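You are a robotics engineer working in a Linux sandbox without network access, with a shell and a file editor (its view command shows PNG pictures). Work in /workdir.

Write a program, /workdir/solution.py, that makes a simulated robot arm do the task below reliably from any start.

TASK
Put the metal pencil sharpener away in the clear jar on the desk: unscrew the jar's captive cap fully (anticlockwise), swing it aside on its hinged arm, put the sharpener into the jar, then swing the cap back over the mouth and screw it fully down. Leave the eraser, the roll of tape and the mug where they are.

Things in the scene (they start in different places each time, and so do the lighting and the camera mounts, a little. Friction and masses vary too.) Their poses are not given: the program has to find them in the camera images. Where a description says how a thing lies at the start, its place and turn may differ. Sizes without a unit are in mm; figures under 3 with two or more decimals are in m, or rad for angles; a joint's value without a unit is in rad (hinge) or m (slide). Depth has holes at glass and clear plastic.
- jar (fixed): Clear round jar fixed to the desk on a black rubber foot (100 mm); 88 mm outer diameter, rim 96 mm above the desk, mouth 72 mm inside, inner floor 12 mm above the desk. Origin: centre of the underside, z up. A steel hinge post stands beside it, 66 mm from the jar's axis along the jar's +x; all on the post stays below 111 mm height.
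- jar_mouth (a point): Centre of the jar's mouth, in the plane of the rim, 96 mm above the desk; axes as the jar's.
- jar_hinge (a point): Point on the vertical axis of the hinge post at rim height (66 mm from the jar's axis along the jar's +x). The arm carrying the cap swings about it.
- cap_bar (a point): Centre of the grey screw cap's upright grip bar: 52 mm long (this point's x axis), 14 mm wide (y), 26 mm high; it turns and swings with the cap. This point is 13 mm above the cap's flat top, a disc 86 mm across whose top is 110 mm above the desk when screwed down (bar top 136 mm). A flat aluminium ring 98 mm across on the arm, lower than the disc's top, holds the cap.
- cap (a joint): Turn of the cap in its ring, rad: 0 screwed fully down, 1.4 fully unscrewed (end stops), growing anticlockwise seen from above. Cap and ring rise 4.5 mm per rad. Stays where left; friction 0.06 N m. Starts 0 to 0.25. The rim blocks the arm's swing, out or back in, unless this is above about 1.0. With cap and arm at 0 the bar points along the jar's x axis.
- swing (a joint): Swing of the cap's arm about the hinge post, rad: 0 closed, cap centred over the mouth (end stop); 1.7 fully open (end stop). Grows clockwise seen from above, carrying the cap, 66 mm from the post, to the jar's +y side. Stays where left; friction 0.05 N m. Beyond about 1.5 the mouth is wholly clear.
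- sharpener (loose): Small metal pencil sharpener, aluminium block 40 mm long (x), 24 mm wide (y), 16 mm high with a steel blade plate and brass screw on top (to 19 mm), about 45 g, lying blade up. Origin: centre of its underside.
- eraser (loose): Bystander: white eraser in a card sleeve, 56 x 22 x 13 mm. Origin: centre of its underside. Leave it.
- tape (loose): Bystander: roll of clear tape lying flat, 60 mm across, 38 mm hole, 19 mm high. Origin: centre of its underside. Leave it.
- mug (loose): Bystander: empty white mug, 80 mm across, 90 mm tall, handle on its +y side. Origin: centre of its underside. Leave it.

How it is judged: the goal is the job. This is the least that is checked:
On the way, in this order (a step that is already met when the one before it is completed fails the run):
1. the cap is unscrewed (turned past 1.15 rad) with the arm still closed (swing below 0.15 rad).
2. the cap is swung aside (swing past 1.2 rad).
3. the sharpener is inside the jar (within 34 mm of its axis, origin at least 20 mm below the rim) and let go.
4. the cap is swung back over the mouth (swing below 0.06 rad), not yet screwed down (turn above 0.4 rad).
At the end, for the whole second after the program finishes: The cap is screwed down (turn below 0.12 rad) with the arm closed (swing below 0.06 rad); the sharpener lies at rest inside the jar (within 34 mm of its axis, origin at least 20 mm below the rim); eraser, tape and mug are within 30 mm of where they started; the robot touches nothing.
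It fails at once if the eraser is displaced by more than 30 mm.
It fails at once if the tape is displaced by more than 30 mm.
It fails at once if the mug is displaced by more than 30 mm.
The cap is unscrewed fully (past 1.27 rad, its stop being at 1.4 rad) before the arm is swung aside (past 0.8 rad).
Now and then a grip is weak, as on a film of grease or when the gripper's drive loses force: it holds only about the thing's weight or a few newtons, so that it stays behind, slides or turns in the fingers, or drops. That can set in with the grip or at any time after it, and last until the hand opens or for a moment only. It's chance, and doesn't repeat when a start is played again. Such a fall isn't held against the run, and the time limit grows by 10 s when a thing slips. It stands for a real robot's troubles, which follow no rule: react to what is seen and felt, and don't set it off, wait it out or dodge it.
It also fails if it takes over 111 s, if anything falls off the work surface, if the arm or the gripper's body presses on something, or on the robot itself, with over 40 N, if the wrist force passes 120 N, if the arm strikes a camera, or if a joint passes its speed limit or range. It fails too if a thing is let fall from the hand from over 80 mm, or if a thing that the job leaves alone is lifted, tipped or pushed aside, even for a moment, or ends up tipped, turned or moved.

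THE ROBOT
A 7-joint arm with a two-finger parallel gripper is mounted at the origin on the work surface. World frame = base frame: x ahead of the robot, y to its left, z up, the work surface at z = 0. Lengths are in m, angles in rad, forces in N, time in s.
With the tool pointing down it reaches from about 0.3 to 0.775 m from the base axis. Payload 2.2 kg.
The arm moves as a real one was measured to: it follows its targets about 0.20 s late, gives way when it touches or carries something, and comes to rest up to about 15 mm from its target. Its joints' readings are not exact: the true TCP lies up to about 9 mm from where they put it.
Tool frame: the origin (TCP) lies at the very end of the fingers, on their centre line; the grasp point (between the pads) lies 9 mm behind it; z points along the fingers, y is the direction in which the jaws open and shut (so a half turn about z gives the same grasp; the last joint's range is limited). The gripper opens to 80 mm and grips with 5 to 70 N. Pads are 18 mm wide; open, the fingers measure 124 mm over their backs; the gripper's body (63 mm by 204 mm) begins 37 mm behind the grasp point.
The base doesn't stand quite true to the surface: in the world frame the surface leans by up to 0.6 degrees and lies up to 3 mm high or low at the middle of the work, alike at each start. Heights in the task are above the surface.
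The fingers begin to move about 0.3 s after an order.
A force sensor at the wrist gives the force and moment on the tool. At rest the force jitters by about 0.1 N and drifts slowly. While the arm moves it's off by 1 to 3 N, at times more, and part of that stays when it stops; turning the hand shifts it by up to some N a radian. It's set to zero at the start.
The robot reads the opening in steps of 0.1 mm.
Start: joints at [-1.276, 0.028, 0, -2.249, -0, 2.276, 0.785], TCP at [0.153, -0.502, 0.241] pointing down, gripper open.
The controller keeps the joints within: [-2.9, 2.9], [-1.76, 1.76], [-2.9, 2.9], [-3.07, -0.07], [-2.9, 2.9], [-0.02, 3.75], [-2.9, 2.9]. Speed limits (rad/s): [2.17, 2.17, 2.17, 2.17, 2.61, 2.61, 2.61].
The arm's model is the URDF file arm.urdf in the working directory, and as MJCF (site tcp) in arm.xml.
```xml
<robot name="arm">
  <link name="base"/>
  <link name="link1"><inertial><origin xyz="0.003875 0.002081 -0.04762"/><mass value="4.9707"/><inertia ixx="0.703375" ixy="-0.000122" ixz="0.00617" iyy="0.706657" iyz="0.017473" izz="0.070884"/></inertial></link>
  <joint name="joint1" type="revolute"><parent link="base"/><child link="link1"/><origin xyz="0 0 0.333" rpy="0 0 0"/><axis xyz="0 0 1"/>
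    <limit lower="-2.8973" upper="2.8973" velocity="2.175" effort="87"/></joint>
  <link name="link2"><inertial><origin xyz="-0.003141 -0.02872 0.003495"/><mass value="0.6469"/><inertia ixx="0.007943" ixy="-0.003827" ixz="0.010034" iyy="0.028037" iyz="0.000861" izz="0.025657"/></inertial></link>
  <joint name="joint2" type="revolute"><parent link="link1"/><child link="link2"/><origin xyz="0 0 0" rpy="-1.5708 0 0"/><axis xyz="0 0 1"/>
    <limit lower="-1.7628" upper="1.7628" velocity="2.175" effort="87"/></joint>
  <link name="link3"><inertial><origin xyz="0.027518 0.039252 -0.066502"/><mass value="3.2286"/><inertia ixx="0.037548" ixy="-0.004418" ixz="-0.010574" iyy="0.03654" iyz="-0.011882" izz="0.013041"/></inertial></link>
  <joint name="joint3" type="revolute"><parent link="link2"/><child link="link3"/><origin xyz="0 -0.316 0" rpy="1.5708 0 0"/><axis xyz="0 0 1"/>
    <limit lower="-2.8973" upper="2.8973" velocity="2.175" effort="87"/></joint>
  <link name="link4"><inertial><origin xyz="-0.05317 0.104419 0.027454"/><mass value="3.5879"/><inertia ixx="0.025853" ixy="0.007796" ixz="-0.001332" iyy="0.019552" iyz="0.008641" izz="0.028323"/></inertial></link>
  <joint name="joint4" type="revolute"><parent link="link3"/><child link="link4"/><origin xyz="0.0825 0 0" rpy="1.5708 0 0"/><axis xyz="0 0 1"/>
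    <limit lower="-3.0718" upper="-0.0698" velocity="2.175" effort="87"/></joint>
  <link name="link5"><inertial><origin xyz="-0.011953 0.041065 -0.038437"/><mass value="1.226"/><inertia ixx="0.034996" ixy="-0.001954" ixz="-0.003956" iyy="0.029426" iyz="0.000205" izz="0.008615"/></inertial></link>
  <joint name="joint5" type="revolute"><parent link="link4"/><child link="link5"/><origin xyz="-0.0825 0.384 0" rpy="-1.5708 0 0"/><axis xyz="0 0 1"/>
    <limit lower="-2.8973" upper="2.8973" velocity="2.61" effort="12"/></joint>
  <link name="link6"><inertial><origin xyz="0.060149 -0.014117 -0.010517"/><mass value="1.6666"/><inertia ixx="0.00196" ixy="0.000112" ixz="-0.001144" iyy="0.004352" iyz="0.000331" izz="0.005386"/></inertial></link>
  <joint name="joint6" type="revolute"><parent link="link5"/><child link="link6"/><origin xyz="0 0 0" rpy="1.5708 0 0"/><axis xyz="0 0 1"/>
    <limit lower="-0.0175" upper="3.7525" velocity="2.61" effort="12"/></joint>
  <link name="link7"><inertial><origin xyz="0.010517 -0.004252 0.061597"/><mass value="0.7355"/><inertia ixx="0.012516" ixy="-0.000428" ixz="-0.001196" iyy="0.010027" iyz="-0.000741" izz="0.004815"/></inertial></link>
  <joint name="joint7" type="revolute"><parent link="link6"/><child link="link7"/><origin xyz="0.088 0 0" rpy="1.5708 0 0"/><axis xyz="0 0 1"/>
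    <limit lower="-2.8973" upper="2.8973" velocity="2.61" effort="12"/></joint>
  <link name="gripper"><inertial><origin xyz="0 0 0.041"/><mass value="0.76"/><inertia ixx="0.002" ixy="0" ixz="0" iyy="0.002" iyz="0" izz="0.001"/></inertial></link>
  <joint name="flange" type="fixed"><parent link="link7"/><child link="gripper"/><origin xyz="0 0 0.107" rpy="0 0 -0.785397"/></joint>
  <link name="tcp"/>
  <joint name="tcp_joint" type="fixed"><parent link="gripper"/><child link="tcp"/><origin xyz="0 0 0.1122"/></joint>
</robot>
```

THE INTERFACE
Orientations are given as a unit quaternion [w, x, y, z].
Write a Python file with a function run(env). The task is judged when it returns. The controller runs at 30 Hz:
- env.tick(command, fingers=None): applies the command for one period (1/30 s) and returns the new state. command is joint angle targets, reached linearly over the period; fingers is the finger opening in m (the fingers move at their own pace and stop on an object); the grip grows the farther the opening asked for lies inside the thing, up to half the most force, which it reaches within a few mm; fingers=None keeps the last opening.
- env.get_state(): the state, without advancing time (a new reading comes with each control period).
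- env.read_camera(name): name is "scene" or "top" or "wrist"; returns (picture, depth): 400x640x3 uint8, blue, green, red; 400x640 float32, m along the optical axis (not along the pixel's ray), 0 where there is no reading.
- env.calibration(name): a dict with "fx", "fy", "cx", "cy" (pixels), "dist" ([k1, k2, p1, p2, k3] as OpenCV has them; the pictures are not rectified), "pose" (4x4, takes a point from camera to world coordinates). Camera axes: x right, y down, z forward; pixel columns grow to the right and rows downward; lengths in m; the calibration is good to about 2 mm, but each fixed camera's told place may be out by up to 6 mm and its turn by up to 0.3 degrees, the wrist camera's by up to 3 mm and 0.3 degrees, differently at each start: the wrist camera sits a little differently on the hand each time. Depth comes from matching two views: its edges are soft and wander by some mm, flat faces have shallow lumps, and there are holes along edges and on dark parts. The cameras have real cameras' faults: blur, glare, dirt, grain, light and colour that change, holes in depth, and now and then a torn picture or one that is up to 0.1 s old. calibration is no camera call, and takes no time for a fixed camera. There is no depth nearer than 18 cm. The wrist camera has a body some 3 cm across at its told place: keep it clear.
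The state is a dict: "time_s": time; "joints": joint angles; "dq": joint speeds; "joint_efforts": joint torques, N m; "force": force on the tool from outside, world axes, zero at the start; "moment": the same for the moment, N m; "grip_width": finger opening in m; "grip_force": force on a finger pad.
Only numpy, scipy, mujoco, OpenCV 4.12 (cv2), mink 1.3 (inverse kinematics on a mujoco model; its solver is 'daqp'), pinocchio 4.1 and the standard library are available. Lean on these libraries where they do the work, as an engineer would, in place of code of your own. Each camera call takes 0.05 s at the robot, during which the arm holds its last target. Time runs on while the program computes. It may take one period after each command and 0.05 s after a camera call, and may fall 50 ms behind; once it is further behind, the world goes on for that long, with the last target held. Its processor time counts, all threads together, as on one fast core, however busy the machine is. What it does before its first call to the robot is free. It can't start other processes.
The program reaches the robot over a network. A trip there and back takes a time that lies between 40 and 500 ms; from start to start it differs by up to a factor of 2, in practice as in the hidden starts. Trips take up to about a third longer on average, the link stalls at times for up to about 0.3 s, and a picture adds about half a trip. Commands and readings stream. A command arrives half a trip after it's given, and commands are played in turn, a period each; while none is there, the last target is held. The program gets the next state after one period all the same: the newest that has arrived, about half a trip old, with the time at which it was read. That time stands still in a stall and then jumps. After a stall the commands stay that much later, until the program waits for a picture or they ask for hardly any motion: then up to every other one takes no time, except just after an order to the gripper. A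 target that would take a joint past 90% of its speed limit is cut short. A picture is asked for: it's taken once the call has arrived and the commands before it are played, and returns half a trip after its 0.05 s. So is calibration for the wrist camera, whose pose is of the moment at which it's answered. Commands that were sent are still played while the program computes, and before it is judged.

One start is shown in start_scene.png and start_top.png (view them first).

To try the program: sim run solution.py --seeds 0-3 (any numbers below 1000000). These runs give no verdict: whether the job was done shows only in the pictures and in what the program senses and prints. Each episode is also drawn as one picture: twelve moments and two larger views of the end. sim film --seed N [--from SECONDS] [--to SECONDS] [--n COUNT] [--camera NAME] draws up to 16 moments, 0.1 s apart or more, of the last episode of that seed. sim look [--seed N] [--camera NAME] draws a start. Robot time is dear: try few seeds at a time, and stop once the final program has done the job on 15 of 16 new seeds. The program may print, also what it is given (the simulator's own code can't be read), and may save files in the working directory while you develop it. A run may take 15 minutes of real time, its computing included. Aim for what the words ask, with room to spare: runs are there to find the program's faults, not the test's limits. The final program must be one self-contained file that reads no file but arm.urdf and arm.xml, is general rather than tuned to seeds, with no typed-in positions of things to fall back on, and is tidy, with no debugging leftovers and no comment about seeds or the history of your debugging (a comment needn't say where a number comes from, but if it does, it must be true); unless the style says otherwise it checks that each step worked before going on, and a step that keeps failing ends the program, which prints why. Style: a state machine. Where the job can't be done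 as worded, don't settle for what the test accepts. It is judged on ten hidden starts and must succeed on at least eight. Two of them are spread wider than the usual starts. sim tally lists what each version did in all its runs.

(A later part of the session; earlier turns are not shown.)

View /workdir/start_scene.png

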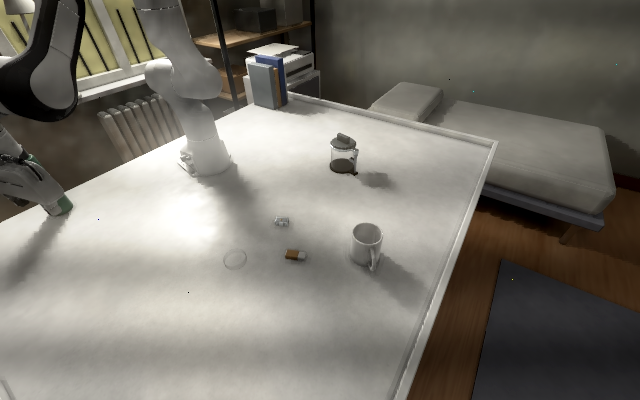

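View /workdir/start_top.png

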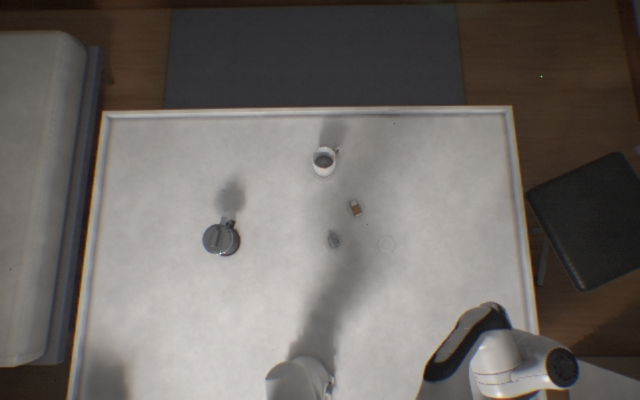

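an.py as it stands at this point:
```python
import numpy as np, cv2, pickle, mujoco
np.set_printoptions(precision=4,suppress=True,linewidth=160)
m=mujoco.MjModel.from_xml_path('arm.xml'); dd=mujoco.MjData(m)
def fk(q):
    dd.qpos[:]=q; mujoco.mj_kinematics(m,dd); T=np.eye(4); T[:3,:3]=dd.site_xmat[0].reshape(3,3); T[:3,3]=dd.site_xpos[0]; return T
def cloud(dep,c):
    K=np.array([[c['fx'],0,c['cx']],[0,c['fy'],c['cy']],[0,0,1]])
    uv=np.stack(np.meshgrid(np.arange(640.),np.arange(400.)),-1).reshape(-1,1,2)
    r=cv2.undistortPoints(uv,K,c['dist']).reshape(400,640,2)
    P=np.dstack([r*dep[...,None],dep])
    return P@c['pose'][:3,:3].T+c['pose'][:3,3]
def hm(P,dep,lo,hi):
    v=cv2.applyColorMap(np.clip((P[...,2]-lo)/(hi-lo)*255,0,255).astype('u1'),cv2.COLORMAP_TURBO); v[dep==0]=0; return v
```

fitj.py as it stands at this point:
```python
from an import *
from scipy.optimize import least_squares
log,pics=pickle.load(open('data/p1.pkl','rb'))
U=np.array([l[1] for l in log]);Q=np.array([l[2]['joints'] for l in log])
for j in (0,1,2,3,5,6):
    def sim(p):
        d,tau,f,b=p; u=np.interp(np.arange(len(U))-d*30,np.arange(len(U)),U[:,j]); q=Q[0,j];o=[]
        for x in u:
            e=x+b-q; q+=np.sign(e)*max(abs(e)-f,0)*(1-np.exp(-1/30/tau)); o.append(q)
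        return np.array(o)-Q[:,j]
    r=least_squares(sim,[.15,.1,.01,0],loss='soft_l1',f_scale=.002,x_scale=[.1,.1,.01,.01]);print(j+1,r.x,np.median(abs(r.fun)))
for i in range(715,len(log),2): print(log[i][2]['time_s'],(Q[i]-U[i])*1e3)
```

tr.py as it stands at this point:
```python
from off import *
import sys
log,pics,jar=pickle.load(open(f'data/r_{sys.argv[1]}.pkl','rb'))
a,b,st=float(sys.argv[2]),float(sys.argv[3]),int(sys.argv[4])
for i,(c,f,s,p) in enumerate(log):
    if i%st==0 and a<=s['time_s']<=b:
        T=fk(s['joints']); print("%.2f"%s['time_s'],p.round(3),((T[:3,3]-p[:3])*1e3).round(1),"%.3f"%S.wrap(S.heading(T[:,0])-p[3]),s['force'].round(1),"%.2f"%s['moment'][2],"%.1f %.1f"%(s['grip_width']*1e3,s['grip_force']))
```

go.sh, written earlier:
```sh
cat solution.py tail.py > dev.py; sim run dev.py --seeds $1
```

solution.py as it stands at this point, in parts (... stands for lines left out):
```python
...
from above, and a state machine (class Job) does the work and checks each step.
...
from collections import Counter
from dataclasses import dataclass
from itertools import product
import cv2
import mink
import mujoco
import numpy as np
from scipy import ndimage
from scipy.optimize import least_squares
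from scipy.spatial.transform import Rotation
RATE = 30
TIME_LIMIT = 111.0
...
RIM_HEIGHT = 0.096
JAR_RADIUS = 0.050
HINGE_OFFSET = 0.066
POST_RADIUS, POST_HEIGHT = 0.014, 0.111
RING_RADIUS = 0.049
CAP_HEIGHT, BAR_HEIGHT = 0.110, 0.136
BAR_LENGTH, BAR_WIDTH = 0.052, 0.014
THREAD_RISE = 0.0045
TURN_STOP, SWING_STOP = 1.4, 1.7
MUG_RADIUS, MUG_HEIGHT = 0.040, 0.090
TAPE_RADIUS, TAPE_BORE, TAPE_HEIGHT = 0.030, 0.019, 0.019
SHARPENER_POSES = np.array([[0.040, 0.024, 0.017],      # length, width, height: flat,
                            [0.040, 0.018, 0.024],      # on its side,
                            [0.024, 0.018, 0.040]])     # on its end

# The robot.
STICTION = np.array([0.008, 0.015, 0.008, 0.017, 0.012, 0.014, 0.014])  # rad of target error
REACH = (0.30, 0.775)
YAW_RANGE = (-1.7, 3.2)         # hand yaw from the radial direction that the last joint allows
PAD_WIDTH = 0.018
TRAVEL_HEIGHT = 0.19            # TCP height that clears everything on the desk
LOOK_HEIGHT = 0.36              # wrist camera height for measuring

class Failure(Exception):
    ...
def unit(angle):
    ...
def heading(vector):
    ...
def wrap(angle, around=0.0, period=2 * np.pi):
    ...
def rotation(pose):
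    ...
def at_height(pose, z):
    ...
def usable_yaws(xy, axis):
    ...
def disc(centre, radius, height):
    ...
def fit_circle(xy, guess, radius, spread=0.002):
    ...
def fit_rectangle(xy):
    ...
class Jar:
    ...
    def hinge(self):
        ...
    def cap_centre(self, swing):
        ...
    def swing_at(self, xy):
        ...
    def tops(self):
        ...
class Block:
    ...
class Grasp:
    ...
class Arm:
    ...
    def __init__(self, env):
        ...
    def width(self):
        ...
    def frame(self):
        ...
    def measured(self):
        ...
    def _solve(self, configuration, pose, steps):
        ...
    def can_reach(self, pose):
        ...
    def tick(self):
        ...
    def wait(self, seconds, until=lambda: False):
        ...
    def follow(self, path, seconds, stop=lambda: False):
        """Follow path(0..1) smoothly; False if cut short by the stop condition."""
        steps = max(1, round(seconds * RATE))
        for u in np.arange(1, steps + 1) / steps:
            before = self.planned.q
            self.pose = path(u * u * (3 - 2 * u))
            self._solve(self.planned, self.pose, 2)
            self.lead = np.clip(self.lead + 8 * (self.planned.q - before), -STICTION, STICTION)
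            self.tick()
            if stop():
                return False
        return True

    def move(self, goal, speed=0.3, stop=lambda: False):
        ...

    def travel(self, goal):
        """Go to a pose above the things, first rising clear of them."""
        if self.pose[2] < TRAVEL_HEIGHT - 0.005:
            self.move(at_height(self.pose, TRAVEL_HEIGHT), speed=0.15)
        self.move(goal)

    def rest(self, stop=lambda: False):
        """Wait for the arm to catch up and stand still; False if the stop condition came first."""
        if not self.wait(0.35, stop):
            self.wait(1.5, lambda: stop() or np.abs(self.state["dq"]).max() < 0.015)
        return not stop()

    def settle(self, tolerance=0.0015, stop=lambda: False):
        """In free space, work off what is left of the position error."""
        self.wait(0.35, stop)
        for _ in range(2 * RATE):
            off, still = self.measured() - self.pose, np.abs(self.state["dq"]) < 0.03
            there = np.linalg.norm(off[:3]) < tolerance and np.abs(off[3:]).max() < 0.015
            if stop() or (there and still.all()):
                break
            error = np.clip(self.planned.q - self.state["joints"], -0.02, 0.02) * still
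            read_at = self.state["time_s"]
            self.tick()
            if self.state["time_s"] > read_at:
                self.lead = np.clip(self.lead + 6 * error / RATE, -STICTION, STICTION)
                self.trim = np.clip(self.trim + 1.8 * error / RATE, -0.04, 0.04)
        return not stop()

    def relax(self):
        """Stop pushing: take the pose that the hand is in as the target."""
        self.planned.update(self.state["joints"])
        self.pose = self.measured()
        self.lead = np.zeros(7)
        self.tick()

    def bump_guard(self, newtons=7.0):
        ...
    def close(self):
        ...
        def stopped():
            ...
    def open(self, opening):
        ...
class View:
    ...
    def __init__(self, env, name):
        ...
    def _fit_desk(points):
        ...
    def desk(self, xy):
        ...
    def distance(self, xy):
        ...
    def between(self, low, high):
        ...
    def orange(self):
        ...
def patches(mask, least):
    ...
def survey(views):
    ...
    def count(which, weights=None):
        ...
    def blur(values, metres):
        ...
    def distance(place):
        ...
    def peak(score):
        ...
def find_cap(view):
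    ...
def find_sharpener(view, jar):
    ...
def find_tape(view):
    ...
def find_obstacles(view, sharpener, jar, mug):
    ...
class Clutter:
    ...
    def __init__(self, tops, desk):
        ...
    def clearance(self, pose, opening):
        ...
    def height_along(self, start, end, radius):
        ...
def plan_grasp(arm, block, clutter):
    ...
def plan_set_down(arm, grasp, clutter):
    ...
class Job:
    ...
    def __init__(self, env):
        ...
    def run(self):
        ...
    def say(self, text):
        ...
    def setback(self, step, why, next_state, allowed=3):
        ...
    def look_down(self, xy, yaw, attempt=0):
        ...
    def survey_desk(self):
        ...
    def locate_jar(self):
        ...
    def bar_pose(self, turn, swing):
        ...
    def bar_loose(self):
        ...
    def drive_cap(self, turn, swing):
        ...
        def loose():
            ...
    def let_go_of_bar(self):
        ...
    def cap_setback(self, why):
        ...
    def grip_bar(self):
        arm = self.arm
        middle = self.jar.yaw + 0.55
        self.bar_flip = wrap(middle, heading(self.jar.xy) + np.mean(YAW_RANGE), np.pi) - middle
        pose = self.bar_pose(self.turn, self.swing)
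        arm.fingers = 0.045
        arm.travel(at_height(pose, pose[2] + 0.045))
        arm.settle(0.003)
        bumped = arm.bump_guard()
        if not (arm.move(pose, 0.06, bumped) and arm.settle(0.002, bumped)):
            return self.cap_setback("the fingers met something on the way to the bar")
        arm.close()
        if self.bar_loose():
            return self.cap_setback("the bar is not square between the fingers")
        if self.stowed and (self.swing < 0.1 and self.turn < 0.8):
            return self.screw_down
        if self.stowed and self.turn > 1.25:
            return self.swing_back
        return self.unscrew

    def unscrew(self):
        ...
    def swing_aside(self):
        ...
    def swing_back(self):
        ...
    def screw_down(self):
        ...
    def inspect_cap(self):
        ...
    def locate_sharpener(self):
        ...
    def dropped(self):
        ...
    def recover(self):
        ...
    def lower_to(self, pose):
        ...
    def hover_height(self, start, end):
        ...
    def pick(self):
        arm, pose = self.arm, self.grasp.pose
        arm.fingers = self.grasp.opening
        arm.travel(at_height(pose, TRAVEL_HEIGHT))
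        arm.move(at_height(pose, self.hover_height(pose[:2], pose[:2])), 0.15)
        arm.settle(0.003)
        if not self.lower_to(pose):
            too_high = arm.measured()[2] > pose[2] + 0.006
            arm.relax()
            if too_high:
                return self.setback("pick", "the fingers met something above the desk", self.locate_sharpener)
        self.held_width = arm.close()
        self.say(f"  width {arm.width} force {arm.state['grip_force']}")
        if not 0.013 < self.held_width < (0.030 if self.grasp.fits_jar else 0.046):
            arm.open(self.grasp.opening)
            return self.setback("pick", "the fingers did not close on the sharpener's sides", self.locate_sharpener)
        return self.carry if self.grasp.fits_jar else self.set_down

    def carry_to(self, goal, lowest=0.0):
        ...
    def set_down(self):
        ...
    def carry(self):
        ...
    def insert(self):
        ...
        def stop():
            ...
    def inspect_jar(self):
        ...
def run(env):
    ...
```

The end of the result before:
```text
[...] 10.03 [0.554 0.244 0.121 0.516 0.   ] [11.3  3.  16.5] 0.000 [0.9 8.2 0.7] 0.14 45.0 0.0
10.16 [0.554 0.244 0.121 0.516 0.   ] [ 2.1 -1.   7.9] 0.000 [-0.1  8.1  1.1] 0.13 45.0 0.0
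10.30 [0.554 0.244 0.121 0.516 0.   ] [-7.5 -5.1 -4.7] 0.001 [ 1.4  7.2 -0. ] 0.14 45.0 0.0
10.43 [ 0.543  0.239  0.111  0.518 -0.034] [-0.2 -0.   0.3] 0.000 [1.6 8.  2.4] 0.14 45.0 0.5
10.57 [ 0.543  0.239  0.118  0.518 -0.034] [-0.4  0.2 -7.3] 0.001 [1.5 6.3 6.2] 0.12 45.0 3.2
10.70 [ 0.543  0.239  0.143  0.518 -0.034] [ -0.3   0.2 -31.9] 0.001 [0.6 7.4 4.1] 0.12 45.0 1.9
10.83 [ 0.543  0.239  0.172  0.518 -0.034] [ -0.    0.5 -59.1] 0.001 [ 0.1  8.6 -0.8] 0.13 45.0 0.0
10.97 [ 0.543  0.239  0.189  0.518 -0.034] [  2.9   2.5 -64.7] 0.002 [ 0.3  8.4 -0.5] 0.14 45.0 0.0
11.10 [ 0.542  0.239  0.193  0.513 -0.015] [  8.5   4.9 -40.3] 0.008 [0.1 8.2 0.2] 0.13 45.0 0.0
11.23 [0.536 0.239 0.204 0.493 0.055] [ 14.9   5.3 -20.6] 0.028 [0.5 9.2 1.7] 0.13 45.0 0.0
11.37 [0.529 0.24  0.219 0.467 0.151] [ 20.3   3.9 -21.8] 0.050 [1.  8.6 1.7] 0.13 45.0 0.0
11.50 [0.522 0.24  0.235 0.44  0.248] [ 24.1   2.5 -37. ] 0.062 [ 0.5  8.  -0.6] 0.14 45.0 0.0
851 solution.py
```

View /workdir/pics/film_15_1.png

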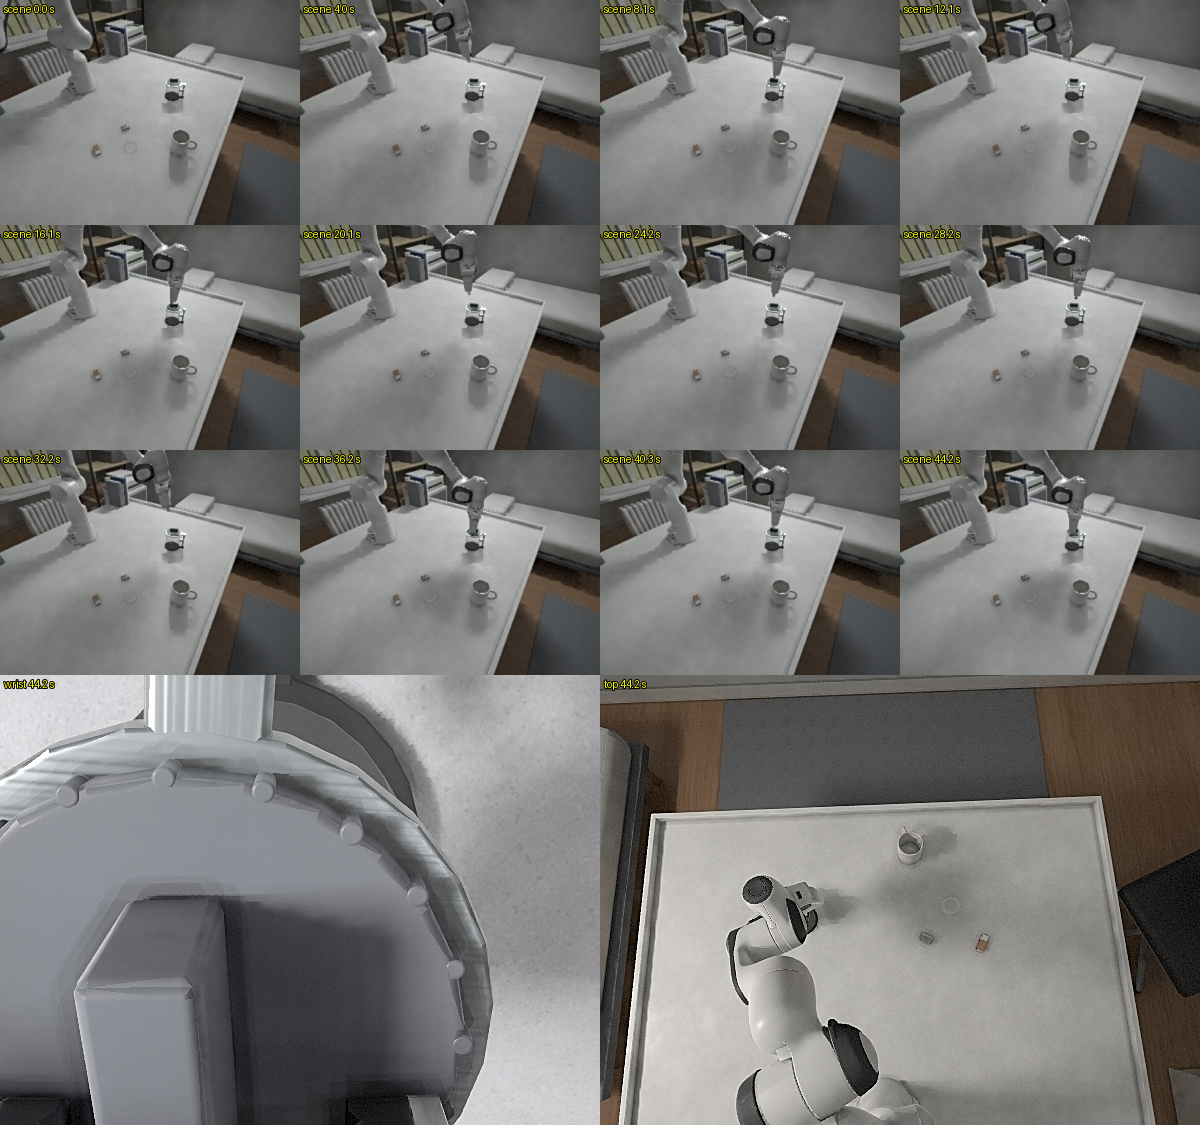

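```bash
cd /workdir; cat > fitj.py <<'E'
from an import *
def load(fn):
    d=pickle.load(open(fn,'rb'))[0]
    if len(d[0])==3: return np.array([l[1] for l in d]),[l[2] for l in d]
    return np.array([l[0] for l in d]),[l[2] for l in d]
for fn in ('data/p1.pkl','data/r_0.3269.pkl'):
  U,Ss=load(fn); Q=np.array([s['joints'] for s in Ss]);DQ=np.array([s['dq'] for s in Ss]);E=np.array([s['joint_efforts'] for s in Ss]);t=np.array([s['time_s'] for s in Ss])
  G=[];MA=[];DDQ=np.gradient(DQ,axis=0)*30
  for q,dq,a in zip(Q,DQ,DDQ):
    dd.qpos[:]=q;dd.qvel[:]=dq;mujoco.mj_forward(m,dd);G.append(dd.qfrc_bias.copy());r=np.zeros(7);mujoco.mj_mulM(m,dd,r,a);MA.append(r)
  G=np.array(G);MA=np.array(MA);n=np.arange(len(U))
  for j in range(7):
    best=None
    for d in np.arange(0,12,.5):
        e=np.interp(n-d,n,U[:,j])-Q[:,j]; k=abs(DQ[:,j])>.01
        if k.sum()<10: continue
        A=np.c_[DQ[:,j],np.sign(DQ[:,j]),np.ones(len(e)),MA[:,j]][k]; w=np.linalg.lstsq(A,e[k],rcond=None)[0]; r=np.std(A@w-e[k])
        if best is None or r<best[0]: best=(r,d,w)
    if best:
        e=np.interp(n-best[1],n,U[:,j])-Q[:,j];A=np.c_[e,DQ[:,j],np.ones(len(e))];w=np.linalg.lstsq(A,(E-G)[:,j],rcond=None)[0]
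        print(j+1,best,w,np.std(A@w-(E-G)[:,j]))
print()
for i in range(125,260,2): print("%.2f"%t[i],((U[i]-U[160])*1e3)[[0,1,3,5]].round(1),((Q[i]-U[160])*1e3)[[0,1,3,5]].round(1),(E-G)[i,[0,1,3,5]].round(2))
E
python fitj.py
```

```text
1 (np.float64(0.004102269622621064), np.float64(6.0), array([0.0996, 0.0099, 0.0003, 0.0022])) [83.033  -8.7144 -0.4609] 0.3941567710161403
2 (np.float64(0.008918606691514636), np.float64(8.5), array([ 0.0775,  0.0212, -0.0137,  0.0005])) [42.1882 -2.8    -0.4891] 0.5866586919380509
3 (np.float64(0.003631004169073954), np.float64(11.5), array([-0.1629,  0.0015, -0.007 ,  0.002 ])) [27.3451 39.4495 -0.2366] 0.40396182004322667
4 (np.float64(0.01031758678740941), np.float64(6.5), array([ 0.1683,  0.0239, -0.0085, -0.0094])) [31.7591 -5.1203  0.5655] 0.40978086662032226
6 (np.float64(0.010240139058463145), np.float64(8.5), array([ 0.0314,  0.0127, -0.0054,  0.0754])) [33.6742 -0.1644  0.2134] 0.2478369464949573
7 (np.float64(0.0069400436764998725), np.float64(6.0), array([ 0.1242,  0.0179, -0.0023,  0.033 ])) [19.813  -2.4784  0.0208] 0.1274481725519248
1 (np.float64(0.0031678424772419523), np.float64(6.0), array([ 0.1416,  0.0061, -0.0002,  0.0046])) [ 77.8152 -11.1485  -0.0518] 0.4266692977558241
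2 (np.float64(0.008048199710295223), np.float64(9.5), array([ 0.139 ,  0.0009, -0.0116,  0.001 ])) [80.7317 -8.9801  0.0115] 1.5884528835515253
3 (np.float64(0.006811041632079051), np.float64(10.5), array([0.057 , 0.0013, 0.0001, 0.0004])) [43.3886 16.6035  0.095 ] 0.47576211068354946
4 (np.float64(0.010253012588791847), np.float64(9.0), array([ 0.1498,  0.0056, -0.0072, -0.0022])) [25.5331 -1.9038  0.137 ] 1.0537182138701913
5 (np.float64(0.005854128921858027), np.float64(7.0), array([0.1584, 0.0276, 0.0031, 0.0485])) [39.3862 -4.745   0.018 ] 0.11100534066825124
6 (np.float64(0.007794319303035421), np.float64(7.5), array([ 0.0982,  0.0207, -0.0002, -0.0285])) [23.6942 -2.1041 -0.045 ] 0.2854817111213607
7 (np.float64(0.008236943528238526), np.float64(6.5), array([ 0.1215,  0.0253, -0.0015,  0.1073])) [13.2361 -1.2101  0.0096] 0.09778937809898997

5.40 [-15.1  43.7  11.9  11.7] [  -2.3 -131.8 -183.5  150.3] [-0.69  0.11  1.07 -0.48]
5.47 [-15.1  43.7  11.9  11.7] [  -5.1  -84.4 -134.9  109.8] [-0.63 -1.07  0.93 -0.45]
5.53 [-15.1  43.7  11.9  11.7] [ -7.2 -41.  -91.4  79.4] [-0.54 -2.41  0.82 -0.44]
5.60 [-15.1  43.7  11.9  11.7] [ -8.6  -6.  -57.9  62. ] [-0.51 -3.26  0.96 -0.5 ]
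5.67 [-15.1  43.7  11.9  11.7] [ -9.3  18.4 -35.3  53.5] [-0.59 -3.19  1.22 -0.56]
5.73 [-14.   43.7  11.9  11.7] [ -9.4  33.  -21.4  48.8] [-0.67 -2.55  1.3  -0.59]
5.80 [-12.8  43.7  11.9  11.7] [ -9.4  40.1 -13.3  45.3] [-0.67 -1.68  1.21 -0.63]
5.87 [-11.6  43.7  11.9  11.7] [-9.4 42.2 -9.  42.4] [-0.67 -0.85  1.02 -0.66]
5.93 [-10.5  36.8  11.9  11.7] [-9.4 42.2 -6.4 39.9] [-0.41 -0.53  0.79 -0.67]
6.00 [-9.3 29.8 11.9 11.7] [-9.4 42.3 -4.4 38.2] [ 0.1  -0.44  0.72 -0.69]
6.07 [-8.1 22.7 11.7 10.1] [-9.4 42.3 -3.3 37.3] [ 0.48 -0.43  0.74 -0.69]
6.13 [-6.9 15.7 10.9  8.7] [-9.4 42.3 -2.8 37. ] [ 0.58 -1.02  1.11 -0.61]
6.20 [-5.7  8.6  9.7  7.3] [-9.4 42.3 -1.5 37. ] [ 0.58 -1.99  1.4  -0.49]
6.27 [-4.5  4.   9.   6. ] [-9.4 42.2  1.5 37. ] [ 0.45 -2.62  1.29 -0.5 ]
6.33 [-3.3  2.4  9.   4.6] [-9.4 41.9  5.8 37. ] [ 0.38 -2.91  1.1  -0.61]
6.40 [-2.1  0.8  9.   3.3] [-9.1 40.1  9.4 36.9] [ 0.41 -2.9   0.97 -0.69]
6.47 [-1.   0.   9.   1.9] [-8.5 36.6 11.8 36.3] [ 0.47 -2.79  0.92 -0.71]
6.53 [-0.3  0.   4.6  0.6] [-7.6 31.7 12.9 34.6] [ 0.52 -2.09  0.66 -0.72]
6.60 [ 0.1  0.  -4.7  0. ] [-6.7 26.6 13.1 32.1] [ 0.57 -1.73  0.54 -0.7 ]
6.67 [  0.    0.  -14.1   0. ] [-5.6 22.4 13.1 29.5] [ 0.6  -1.66  0.44 -0.7 ]
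6.73 [ -0.6   0.  -23.6   0. ] [-4.8 19.5 13.1 27.2] [ 0.12 -1.57  0.34 -0.72]
6.80 [ -1.7   0.  -32.5   0. ] [-4.7 18.2 13.1 24. ] [-0.27 -1.05 -0.62 -0.78]
6.87 [ -3.    5.3 -34.7   0. ] [-4.7 18.2 12.7 18.5] [-0.64 -0.57 -1.27 -0.7 ]
6.93 [ -4.2  10.8 -36.8   0. ] [-4.7 18.2 10.4 13.4] [-0.69 -0.2  -1.61 -0.73]
7.00 [ -5.5  16.3 -36.8   0. ] [-4.7 18.2  5.2 10.3] [-0.28 -0.21 -1.47 -0.71]
7.07 [ -6.7  21.7 -36.8   0. ] [-4.7 18.2 -2.4  9. ] [-0.15 -0.21 -1.03 -0.67]
7.13 [ -8.   27.2 -36.8   8.6] [ -4.7  18.2 -10.8   8.9] [-0.24  0.03 -0.76 -0.62]
7.20 [ -9.2  32.7 -36.8  17.3] [ -4.7  18.7 -18.4   8.9] [-0.35  0.16 -0.65 -0.58]
7.27 [-10.5  38.  -36.8  26. ] [ -4.7  20.2 -24.    8.9] [-0.48  0.18 -0.65 -0.56]
7.33 [-11.7  39.3 -36.8  34.7] [ -4.7  23.  -27.5   8.9] [-0.67  0.1  -0.63 -0.38]
7.40 [-13.   39.3 -36.8  38. ] [ -4.7  26.7 -28.9   8.9] [-0.83 -0.01 -0.63 -0.06]
7.47 [-14.3  39.3 -26.4  40. ] [ -4.7  30.8 -29.    8.9] [-0.97 -0.01 -0.55  0.29]
7.53 [-15.2  39.3 -16.   42. ] [ -4.8  34.8 -29.    9. ] [-0.78 -0.18 -0.27  0.63]
7.60 [-15.5  39.3  -5.6  44. ] [ -5.   38.2 -29.   11.7] [-0.32 -0.5  -0.07  0.62]
7.67 [-15.7  39.8   3.8  44.6] [ -5.   40.5 -29.   16.2] [ 0.07 -0.92  0.57  0.66]
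7.73 [-15.7  43.2  -3.4  48.8] [ -5.   41.  -29.   22.6] [ 0.18 -1.38  1.48  0.64]
7.80 [-15.7  49.3 -15.7  56.3] [ -5.   41.  -26.7  29.5] [-0.3  -1.66  1.66  0.61]
7.87 [-15.7  57.7 -30.7  66.3] [ -5.   41.  -21.1  34.5] [-0.58 -1.66  1.5   0.59]
7.93 [-15.7  67.5 -32.9  77.9] [ -5.   41.  -13.1  36.7] [-0.73 -0.58  0.29  0.41]
8.00 [-15.7  78.3 -34.4  90.2] [-5.  41.  -7.4 36.7] [-0.71  1.09 -1.    0.2 ]
8.07 [-15.7  89.3 -35.7 102.5] [-5.  41.7 -7.3 36.7] [-0.62  2.32 -2.16  0.18]
8.13 [-15.7  99.7 -36.6 113.8] [-5.  45.7 -9.7 36.9] [-0.59  2.21 -2.09  0.49]
8.20 [-15.7 108.7 -37.2 123.4] [ -5.   52.8 -14.3  41.8] [-0.58  1.32 -1.32  0.59]
8.27 [-15.7 115.5 -37.5 130.5] [ -5.   62.8 -18.9  52.2] [-0.59  0.62 -0.93  0.6 ]
8.33 [-15.7 119.3 -37.7 134.5] [ -5.   74.4 -22.4  64.9] [-0.61  0.06 -0.7   0.6 ]
8.40 [-15.7 119.8 -37.7 135. ] [ -5.   86.7 -24.6  77.8] [-0.62 -0.33 -0.57  0.61]
8.47 [-15.7 119.8 -37.7 135. ] [ -5.   98.5 -25.6  89.7] [-0.62 -0.66 -0.49  0.61]
8.53 [-15.7 119.8 -37.7 135. ] [ -5.  109.2 -25.8  99.7] [-0.63 -0.92 -0.36  0.6 ]
8.60 [-15.7 119.8 -37.7 135. ] [ -5.  117.6 -25.8 107.6] [-0.66 -1.19 -0.13  0.6 ]
8.67 [-15.7 119.8 -37.7 135. ] [ -5.1 117.  -25.9 109.6] [-0.62  1.28 -1.32  0.32]
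8.73 [-15.7 119.8 -37.7 135. ] [ -5.1 117.9 -25.9 111. ] [-0.62  0.75 -1.    0.43]
8.80 [-16.  115.5 -32.3 135.7] [ -5.1 117.9 -25.9 111.1] [-0.63  0.92 -1.05  0.48]
8.87 [-16.2 110.9 -26.9 136.4] [ -5.1 117.9 -25.9 111.1] [-0.61  0.92 -1.05  0.47]
8.93 [-16.5 106.4 -21.5 137.1] [ -5.1 117.9 -25.9 111.1] [-0.62  0.91 -1.05  0.48]
9.00 [-16.7 101.9 -16.1 137.7] [ -5.1 117.9 -25.9 111.2] [-0.68  0.21 -0.41  0.64]
9.07 [-16.9  97.4 -10.7 138.4] [ -5.2 117.9 -25.9 112. ] [-0.78 -1.24  0.88  1.  ]
9.13 [-17.2  92.8  -5.3 138.9] [ -5.2 117.9 -25.8 117. ] [-0.94 -2.1   1.46  0.65]
9.20 [-17.4  88.3   0.  138.9] [ -5.3 117.9 -23.7 124.6] [-1.04 -2.67  1.52  0.59]
9.27 [-17.6  83.8   0.  138.9] [ -5.5 117.8 -18.5 129.5] [-1.06 -2.96  1.33  0.58]
9.33 [-17.8  80.5   0.  138.9] [ -5.9 116.8 -11.7 132. ] [-1.06 -2.95  1.14  0.57]
9.40 [-18.   79.6   0.  134.9] [ -6.6 114.5  -4.5 133.1] [-1.   -2.75  0.98  0.55]
9.47 [-18.1  79.6   0.  126.5] [ -7.4 111.    2.3 133.2] [-0.95 -2.27  0.58  0.43]
9.53 [-18.   79.6   0.  117.8] [ -8.2 106.5   7.3 133.2] [-0.91 -1.84  0.32  0.34]
9.60 [-17.5  79.6   0.  109.2] [ -9.  101.8  10.  133.2] [-0.9  -1.38  0.19  0.27]
9.67 [-16.6  79.6  -5.2 102.1] [ -9.7  97.9  10.5 133.2] [-0.89 -1.01 -0.06 -0.11]
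9.73 [-15.3  79.6 -15.6 100.1] [-10.3  95.9  10.5 133.2] [-0.89 -1.08 -0.27 -0.45]
9.79 [-13.7  83.  -26.   98.1] [-10.7  95.7  10.5 133.1] [-0.87 -1.12 -0.4  -0.69]
9.87 [-11.9  90.  -36.4  96.1] [-11.   95.7  10.5 130. ] [-0.8  -1.08 -0.44 -0.73]
```

```bash
cd /workdir; python - <<'E'
s=open('solution.py').read()
a=s.index("    def rest(self"); b=s.index("    def relax(self")
s=s[:a]+'''    def rest(self, stop=lambda: False):
        """Wait for the arm to catch up and stand still; False if the stop condition came first."""
        caught_up = self.state["time_s"] + LAG
        self.wait(2.0, lambda: stop() or (self.state["time_s"] > caught_up
                                          and np.abs(self.state["dq"]).max() < 0.02))
        return not stop()

    def settle(self, tolerance=0.002, stop=lambda: False):
        """In free space, work off the position error. The arm lags, so each correction is waited out."""
        for _ in range(4):
            if not self.rest(stop):
                return False
            off = self.measured() - self.pose
            if np.linalg.norm(off[:3]) < tolerance and np.abs(off[3:]).max() < 0.025:
                return True
            error = self.planned.q - self.state["joints"]
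            self.lead = np.where(np.abs(error) > 0.001, np.sign(error) * STICTION, self.lead)
            self.trim = np.clip(self.trim + 0.85 * error, -0.04, 0.04)
        return self.rest(stop)

'''+s[b:]
s=s.replace("[0.008, 0.015, 0.008, 0.017, 0.012, 0.014, 0.014]","[0.006, 0.009, 0.006, 0.009, 0.014, 0.014, 0.014]")
s=s.replace("REACH = (","LAG = 0.45                      # s from a command until the readings show most of its effect\nREACH = (")
s=s.replace("path(u * u * (3 - 2 * u))","path(u ** 3 * (10 - 15 * u + 6 * u * u))")
s=s.replace("arm.settle(0.003)\n        bumped","arm.settle(0.004)\n        bumped").replace("arm.settle(0.002, bumped)","arm.settle(0.003, bumped)").replace("arm.settle(0.003)\n","arm.settle(0.004)\n")
open('solution.py','w').write(s)
E
sh go.sh 1
```

```text
seed 1: ran (47.66 s, 0.32 s of it while the program computed)
  peaks (forces smoothed over 0.04 s; joint_speed as a share of its limit): {'wrist_N': 11.69, 'joint_speed': 0.73}
  printed:
       0.0 s  survey_desk
       0.0 s  locate_jar
       4.2 s    jar at [0.5538 0.2444], yaw 0.428, desk 0.0028, cap turn 0.067
       4.2 s  grip_bar
       9.7 s    the fingers met something on the way to the bar
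       9.7 s  inspect_cap
      11.7 s    seen turn 0.064, swing 0.004 (array([0.55355266, 0.24459521]), np.float64(0.48693180778835626), np.float64(0.13906868598308314), np.float64(0.41708118241479636)) 0.0661
      11.7 s    the cap is not yet where it should be
      11.7 s  grip_bar
      17.0 s    the fingers met something on the way to the bar
      17.0 s  inspect_cap
      19.0 s    seen turn 0.090, swing 0.004 (array([0.5535903 , 0.24457945]), np.float64(0.5132195047238786), np.float64(0.13904360091641066), np.float64(0.42253354097815343)) 0.0661
      19.0 s    the cap is not yet where it should be
      19.0 s  grip_bar
      24.3 s    the fingers met something on the way to the bar
      24.3 s  inspect_cap
      26.3 s    seen turn 0.080, swing 0.002 (array([0.55366263, 0.24445209]), np.float64(0.5062819035051949), np.float64(0.13910218288334064), np.float64(0.42229732169467676)) 0.0661
      26.3 s    the cap is not yet where it should be
      26.3 s  grip_bar
      31.6 s    the fingers met something on the way to the bar
      31.6 s  inspect_cap
      33.6 s    seen turn 0.097, swing 0.004 (array([0.55375548, 0.24464985]), np.float64(0.5207905720973511), np.float64(0.13908024503666758), np.float64(0.4204186886733976)) 0.0659
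      33.6 s    the cap is not yet where it should be
      33.6 s  grip_bar
      38.9 s    the fingers met something on the way to the bar
      38.9 s  inspect_cap
      40.9 s    seen turn 0.069, swing 0.004 (array([0.55351534, 0.24452506]), np.float64(0.4927030443181261), np.float64(0.13911490299927423), np.float64(0.42136472436954553)) 0.0662
      40.9 s    the cap is not yet where it should be
      40.9 s  grip_bar
    Traceback (most recent call last):
      File "/workdir/dev.py", line 868, in run
        try: job.run()
             ~~~~~~~^^
      File "/workdir/dev.py", line 571, in run
        state = state()
      File "/workdir/dev.py", line 672, in grip_bar
        return self.cap_setback("the fingers met something on the way to the bar")
               ~~~~~~~~~~~~~~~~^^^^^^^^^^^^^^^^^^^^^^^^^^^^^^^^^^^^^^^^^^^^^^^^^^^
      File "/workdir/dev.py", line 660, in cap_setback
        return self.setback("cap", why, self.inspect_cap, allowed=5)
               ~~~~~~~~~~~~^^^^^^^^^^^^^^^^^^^^^^^^^^^^^^^^^^^^^^^^^
      File "/workdir/dev.py", line 581, in setback
        raise Failure(f"{why} ({self.setbacks[step]} failures of step '{step}')")
    program.Failure: the fingers met something on the way to the bar (6 failures of step 'cap')
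    key 0.3269
seed 1 drawn, picture: /workdir/pics/film_16_1.png
1 run
```

```bash
cd /workdir; python tr.py 0.3269 4.5 10.3 3;python tr.py 0.3269 12.5 17.3 3
```

```text
4.86 [0.513 0.246 0.246 0.428 0.328] [ 0.  -1.5  1.5] -0.003 [-0.9  7.4  1.3] 0.13 80.5 0.0
4.96 [0.518 0.246 0.235 0.438 0.282] [-5.8 -1.3 12.8] -0.012 [-1.1  7.3  1.3] 0.13 80.5 0.0
5.06 [0.529 0.245 0.215 0.454 0.2  ] [-16.1  -0.9  32.8] -0.029 [-1.1  7.5  1.8] 0.14 80.5 0.0
5.16 [0.54  0.245 0.192 0.473 0.107] [-28.3  -2.4  52.8] -0.050 [-1.3  6.8  2.1] 0.14 80.5 0.0
5.26 [0.549 0.245 0.175 0.488 0.035] [-37.7  -6.2  62.9] -0.062 [-1.6  7.9  0.4] 0.13 78.9 0.0
5.36 [0.553 0.244 0.167 0.494 0.003] [-39.1  -9.8  58.5] -0.057 [-1.3  6.1  1.7] 0.13 70.5 0.0
5.46 [0.554 0.244 0.166 0.495 0.   ] [-32.4 -12.4  43.1] -0.039 [-0.4  7.4  1.1] 0.13 60.7 0.0
5.56 [0.554 0.244 0.166 0.495 0.   ] [-22.  -13.   25.1] -0.020 [2.3 7.8 1. ] 0.13 50.7 0.0
5.66 [0.554 0.244 0.166 0.495 0.   ] [-11.6 -11.9   8.5] -0.010 [ 1.8  8.1 -0.9] 0.13 45.7 0.0
5.76 [0.554 0.244 0.166 0.495 0.   ] [ -4.5 -10.3  -3.1] -0.005 [ 0.7  8.7 -1.3] 0.13 45.1 0.0
5.86 [0.554 0.244 0.166 0.495 0.   ] [-1.  -8.9 -8.4] -0.003 [ 0.8  8.2 -0.8] 0.14 45.0 0.0
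5.96 [0.554 0.244 0.166 0.495 0.   ] [ 0.6 -8.2 -8.7] -0.003 [ 0.3  8.2 -0.5] 0.14 45.0 0.0
6.06 [0.554 0.244 0.166 0.495 0.   ] [ 1.5 -7.9 -7.3] -0.002 [0.6 7.9 0.2] 0.14 45.0 0.0
6.16 [0.554 0.244 0.166 0.495 0.   ] [ 2.  -7.6 -6.5] -0.002 [ 0.6  8.3 -0.1] 0.12 45.0 0.0
6.26 [0.554 0.244 0.166 0.495 0.   ] [ 2.2 -7.6 -6.3] -0.002 [ 0.1  8.4 -0.1] 0.13 45.0 0.0
6.36 [0.554 0.244 0.166 0.495 0.   ] [ 2.1 -7.6 -6.3] -0.002 [ 0.2  8.3 -0.1] 0.13 45.0 0.0
6.46 [0.554 0.244 0.166 0.495 0.   ] [ 2.4 -4.7 -5. ] -0.001 [ 0.5  6.8 -1.3] 0.12 45.0 0.0
6.56 [0.554 0.244 0.166 0.495 0.   ] [2.2 5.  0.4] 0.007 [0.2 9.1 0.5] 0.14 45.0 0.0
6.66 [0.554 0.244 0.166 0.495 0.   ] [ 1.4 11.6  4.8] 0.015 [-0.1  8.4  0.4] 0.13 45.0 0.0
6.76 [0.554 0.244 0.166 0.495 0.   ] [ 0.9 13.6  6.7] 0.017 [0.1 8.4 0.4] 0.13 45.0 0.0
6.86 [0.554 0.244 0.166 0.495 0.   ] [ 0.9 13.6  6.9] 0.017 [ 0.2  8.6 -0.1] 0.13 45.0 0.0
6.96 [0.554 0.244 0.166 0.495 0.   ] [ 0.8 13.6  6.9] 0.017 [0.1 8.3 0.2] 0.13 45.0 0.0
7.06 [0.554 0.244 0.166 0.495 0.   ] [-1.   9.6  4.6] 0.011 [0.1 9.8 0.7] 0.14 45.0 0.0
7.16 [0.554 0.244 0.166 0.495 0.   ] [-2.8 -3.8 -3.4] -0.007 [-0.1  9.1 -0.4] 0.13 45.0 0.0
7.26 [0.554 0.244 0.166 0.495 0.   ] [ -2.9 -13.4  -9.6] -0.020 [ 0.5  6.7 -1. ] 0.12 45.0 0.0
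7.36 [0.554 0.244 0.166 0.495 0.   ] [ -2.8 -16.3 -12. ] -0.025 [ 0.3  7.5 -0.2] 0.13 45.0 0.0
7.46 [0.554 0.244 0.166 0.495 0.   ] [ -2.9 -16.3 -12.2] -0.025 [0.7 7.9 0.2] 0.13 45.0 0.0
7.56 [0.554 0.244 0.166 0.495 0.   ] [ -2.9 -16.3 -12.2] -0.025 [ 0.5  7.9 -0.3] 0.13 45.0 0.0
7.66 [0.554 0.244 0.166 0.495 0.   ] [  0.  -11.4  -8.9] -0.016 [-0.2  5.1 -1.1] 0.13 45.0 0.0
7.76 [0.554 0.244 0.166 0.495 0.   ] [4.6 4.3 3. ] 0.005 [0.7 7.1 2.1] 0.14 45.0 0.0
7.86 [0.554 0.244 0.166 0.495 0.   ] [ 5.  15.5 12.7] 0.020 [-0.4  9.5  0.7] 0.14 45.0 0.0
7.96 [0.554 0.244 0.166 0.495 0.   ] [ 4.6 19.  16.8] 0.025 [0.  8.8 0.8] 0.14 45.0 0.0
8.06 [0.554 0.244 0.166 0.495 0.   ] [ 4.7 19.  17.3] 0.025 [-0.1  8.1 -0. ] 0.13 45.0 0.0
8.16 [0.554 0.244 0.166 0.495 0.   ] [ 4.7 19.  17.3] 0.025 [0.4 8.2 0.2] 0.13 45.0 0.0
8.26 [0.554 0.244 0.166 0.495 0.   ] [ 4.1 17.5 16.1] 0.023 [ 1.8 13.1  5.4] 0.21 45.0 0.0
8.36 [0.554 0.244 0.166 0.495 0.   ] [-2.2  1.5  3.2] 0.003 [-0.8  8.  -0.4] 0.13 45.0 0.0
8.46 [0.554 0.244 0.166 0.495 0.   ] [ -4.9 -13.6 -10.1] -0.018 [ 0.7  6.9 -1.7] 0.12 45.0 0.0
8.56 [0.554 0.244 0.166 0.495 0.   ] [ -5.5 -20.  -16.6] -0.027 [ 0.6  7.5 -1.2] 0.13 45.0 0.0
8.66 [0.554 0.244 0.166 0.495 0.   ] [ -5.7 -20.4 -17.7] -0.028 [ 0.3  8.3 -0.2] 0.14 45.0 0.0
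8.76 [0.554 0.244 0.164 0.495 0.   ] [ -5.7 -20.3 -15.7] -0.028 [0.8 8.2 0.3] 0.13 45.0 0.0
8.86 [0.554 0.244 0.158 0.495 0.   ] [ -5.7 -20.3  -9.2] -0.028 [ 0.4  8.  -0.2] 0.14 45.0 0.0
8.96 [0.554 0.244 0.147 0.495 0.   ] [ -5.7 -20.3   1. ] -0.028 [ 0.3  8.2 -0.4] 0.13 45.0 0.0
9.06 [0.554 0.244 0.136 0.495 0.   ] [ -4.4 -19.8  12.8] -0.028 [ 1.   8.  -0.2] 0.12 45.0 0.0
9.16 [0.554 0.244 0.127 0.495 0.   ] [ -3.2 -19.3  21.5] -0.028 [0.6 8.1 0.8] 0.13 45.0 0.0
9.26 [0.554 0.244 0.122 0.495 0.   ] [ -2.6 -19.1  22. ] -0.028 [0.9 8.3 0.9] 0.13 45.0 0.0
9.36 [0.554 0.244 0.121 0.495 0.   ] [ -2.8 -19.2  13.7] -0.028 [0.4 7.6 0.3] 0.12 45.0 0.0
9.46 [0.554 0.244 0.121 0.495 0.   ] [ -3.4 -19.5   2.6] -0.027 [ 0.2  8.7 -0.9] 0.13 45.0 0.0
9.56 [0.554 0.244 0.121 0.495 0.   ] [ -3.8 -19.7  -6.8] -0.027 [ 0.9  8.6 -0.4] 0.13 45.0 0.0
9.66 [ 0.55   0.225  0.111  0.467 -0.034] [0.2 0.1 0.7] -0.000 [1.1 8.  1.4] 0.15 45.0 0.0
9.75 [ 0.55   0.225  0.112  0.467 -0.034] [ 0.4  0.2 -0.6] -0.000 [0.7 8.2 0.4] 0.13 45.0 0.2
9.86 [ 0.55   0.225  0.125  0.467 -0.034] [  0.5   0.2 -13.7] 0.000 [0.5 8.1 0.7] 0.13 45.0 0.5
9.96 [ 0.55   0.225  0.15   0.467 -0.034] [  0.5  -0.5 -39.3] -0.001 [-0.1 10.2  2.7] 0.12 45.0 1.2
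10.06 [ 0.55   0.225  0.176  0.467 -0.034] [  0.4  -1.4 -64.5] -0.003 [0.9 9.4 0.7] 0.14 45.0 0.4
10.16 [ 0.55   0.225  0.189  0.467 -0.034] [  0.2  -3.5 -74.5] -0.006 [-0.3 11.  -4.6] 0.11 45.0 1.8
10.26 [ 0.55   0.225  0.19   0.467 -0.034] [ -0.3  -3.2 -64.7] -0.005 [ 0.6  8.5 -2.1] 0.13 45.0 0.4
12.51 [0.541 0.243 0.192 0.464 0.107] [-29.2  -4.4  47.5] -0.048 [-1.1  8.   3.3] 0.15 45.0 0.0
12.61 [0.55  0.244 0.175 0.48  0.035] [-39.8  -9.3  57.5] -0.066 [-1.3  7.2  2.1] 0.13 45.0 0.0
12.71 [0.553 0.245 0.167 0.486 0.003] [-43.2 -13.5  52.9] -0.064 [-1.7  6.2  3.2] 0.13 45.0 0.0
12.81 [0.554 0.245 0.166 0.487 0.   ] [-38.3 -15.1  37.9] -0.047 [-0.4  7.6  1.2] 0.12 45.0 0.0
12.91 [0.554 0.245 0.166 0.487 0.   ] [-29.3 -14.1  20.6] -0.027 [1.7 8.  0.8] 0.13 45.0 0.0
13.01 [0.554 0.245 0.166 0.487 0.   ] [-19.7 -11.9   4.5] -0.016 [1.2 7.2 0.4] 0.13 45.0 0.0
13.11 [0.554 0.245 0.166 0.487 0.   ] [-12.9  -9.8  -6.8] -0.011 [ 1.1  9.2 -0.3] 0.14 45.0 0.0
13.20 [0.554 0.245 0.166 0.487 0.   ] [ -9.7  -8.5 -11.9] -0.009 [ 0.7  8.3 -0.3] 0.13 45.0 0.0
13.31 [0.554 0.245 0.166 0.487 0.   ] [ -8.   -7.7 -12.5] -0.008 [ 1.   8.4 -0.4] 0.13 45.0 0.0
13.41 [0.554 0.245 0.166 0.487 0.   ] [ -7.1  -7.3 -11.2] -0.008 [ 0.6  7.8 -0.1] 0.13 45.0 0.0
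13.51 [0.554 0.245 0.166 0.487 0.   ] [ -6.5  -7.1 -10.4] -0.008 [0.5 8.2 0.3] 0.13 45.0 0.0
13.61 [0.554 0.245 0.166 0.487 0.   ] [ -6.4  -7.  -10.3] -0.007 [0.7 8.1 0. ] 0.12 45.0 0.0
13.71 [0.554 0.245 0.166 0.487 0.   ] [ -6.4  -7.  -10.3] -0.007 [ 0.5  8.1 -0.1] 0.13 45.0 0.0
13.81 [0.554 0.245 0.166 0.487 0.   ] [-2.9 -3.9 -5.9] -0.005 [ 1.1  6.9 -0.7] 0.13 45.0 0.0
13.91 [0.554 0.245 0.166 0.487 0.   ] [1.5 1.4 1.6] 0.000 [1.  8.1 0.4] 0.13 45.0 0.0
14.01 [0.554 0.245 0.166 0.487 0.   ] [3.1 4.4 5.8] 0.004 [0.7 8.  0.5] 0.13 45.0 0.0
14.10 [0.554 0.245 0.166 0.487 0.   ] [3.4 5.1 6.8] 0.004 [0.2 8.4 0.4] 0.13 45.0 0.0
14.21 [0.554 0.245 0.166 0.487 0.   ] [3.3 5.  6.8] 0.004 [0.3 8.  0.1] 0.13 45.0 0.0
14.31 [0.554 0.245 0.166 0.487 0.   ] [2.6 4.5 6.1] 0.004 [1.9 9.4 2.9] 0.16 45.0 0.0
14.41 [0.554 0.245 0.166 0.487 0.   ] [-2.9 -0.3 -0.7] -0.001 [0.1 8.5 0.2] 0.14 45.0 0.0
14.51 [0.554 0.245 0.166 0.487 0.   ] [-6.  -4.6 -8.1] -0.006 [ 0.2  8.4 -1.3] 0.13 45.0 0.0
14.61 [0.554 0.245 0.166 0.487 0.   ] [ -6.9  -6.5 -11.8] -0.008 [ 0.8  8.2 -0.5] 0.13 45.0 0.0
14.71 [0.554 0.245 0.166 0.487 0.   ] [ -7.   -6.8 -12.5] -0.008 [ 0.5  8.3 -0.2] 0.13 45.0 0.0
14.81 [0.554 0.245 0.166 0.487 0.   ] [ -7.   -6.8 -12.5] -0.008 [ 0.7  8.1 -0. ] 0.13 45.0 0.0
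14.91 [0.554 0.245 0.166 0.487 0.   ] [ -6.1  -6.2 -11.6] -0.007 [-2.3  5.7 -3.9] 0.10 45.0 0.0
15.01 [0.554 0.245 0.166 0.487 0.   ] [ 3.3  0.3 -1.3] 0.001 [0.9 7.3 0.9] 0.14 45.0 0.0
15.11 [0.554 0.245 0.166 0.487 0.   ] [ 8.1  6.2 10. ] 0.007 [0.5 7.8 1.1] 0.13 45.0 0.0
15.21 [0.554 0.245 0.166 0.487 0.   ] [ 9.3  8.8 15.9] 0.009 [-0.3  7.9  0.2] 0.13 45.0 0.0
15.31 [0.554 0.245 0.166 0.487 0.   ] [ 9.5  9.1 17.1] 0.010 [0.4 8.1 0.2] 0.13 45.0 0.0
15.41 [0.554 0.245 0.166 0.487 0.   ] [ 9.5  9.1 17.1] 0.010 [ 0.3  7.9 -0.1] 0.14 45.0 0.0
15.51 [0.554 0.245 0.166 0.487 0.   ] [ 9.5  9.1 17.1] 0.010 [ 0.2  8.2 -0. ] 0.13 45.0 0.0
15.61 [0.554 0.245 0.166 0.487 0.   ] [1.5 3.5 8.2] 0.003 [-0.3  8.1  0.1] 0.12 45.0 0.0
15.71 [0.554 0.245 0.166 0.487 0.   ] [-6.4 -4.2 -6.4] -0.004 [-0.7  7.6 -1.7] 0.12 45.0 0.0
15.81 [0.554 0.245 0.166 0.487 0.   ] [ -9.7  -8.4 -15.2] -0.007 [ 0.6  7.9 -1.7] 0.12 45.0 0.0
15.91 [0.554 0.245 0.166 0.487 0.   ] [-10.2  -9.3 -17.6] -0.008 [ 0.5  8.1 -0.8] 0.12 45.0 0.0
16.01 [0.554 0.245 0.165 0.487 0.   ] [-10.3  -9.3 -16.8] -0.008 [ 0.4  7.9 -0.4] 0.12 45.0 0.0
16.11 [0.554 0.245 0.161 0.487 0.   ] [-10.3  -9.3 -12.4] -0.008 [0.4 7.9 0.1] 0.13 45.0 0.0
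16.21 [0.554 0.245 0.152 0.487 0.   ] [-10.3  -9.3  -4. ] -0.009 [ 0.4  8.1 -0.2] 0.13 45.0 0.0
16.31 [0.554 0.245 0.142 0.487 0.   ] [-9.6 -9.   7. ] -0.009 [ 0.6  8.4 -0.3] 0.13 45.0 0.0
16.41 [0.554 0.245 0.131 0.487 0.   ] [-8.2 -8.4 17.5] -0.009 [0.6 8.  0.2] 0.13 45.0 0.0
16.51 [0.554 0.245 0.124 0.487 0.   ] [-7.3 -8.1 22.3] -0.009 [0.2 7.7 0.2] 0.13 45.0 0.0
16.61 [0.554 0.245 0.121 0.487 0.   ] [-7.2 -8.  18.3] -0.009 [0.9 7.8 0.3] 0.13 45.0 0.0
16.71 [0.554 0.245 0.121 0.487 0.   ] [-7.7 -8.2  8.2] -0.009 [ 0.4  8.2 -0.3] 0.12 45.0 0.0
16.81 [0.554 0.245 0.121 0.487 0.   ] [-8.2 -8.4 -2.2] -0.009 [ 0.3  8.5 -0.7] 0.13 45.0 0.0
16.91 [0.554 0.245 0.121 0.487 0.   ] [-8.5 -8.5 -9.6] -0.009 [ 0.8  7.8 -0.4] 0.12 45.0 0.3
17.00 [ 0.545  0.236  0.111  0.478 -0.033] [0.4 0.2 0.7] -0.000 [1.  8.3 0.5] 0.12 45.0 0.0
17.11 [ 0.545  0.236  0.115  0.478 -0.033] [ 0.4  0.2 -3.5] -0.000 [0.3 7.8 1. ] 0.12 45.0 0.4
17.21 [ 0.545  0.236  0.133  0.478 -0.033] [  0.3   0.  -21.5] -0.000 [0.7 9.  1.3] 0.13 45.0 0.6
```

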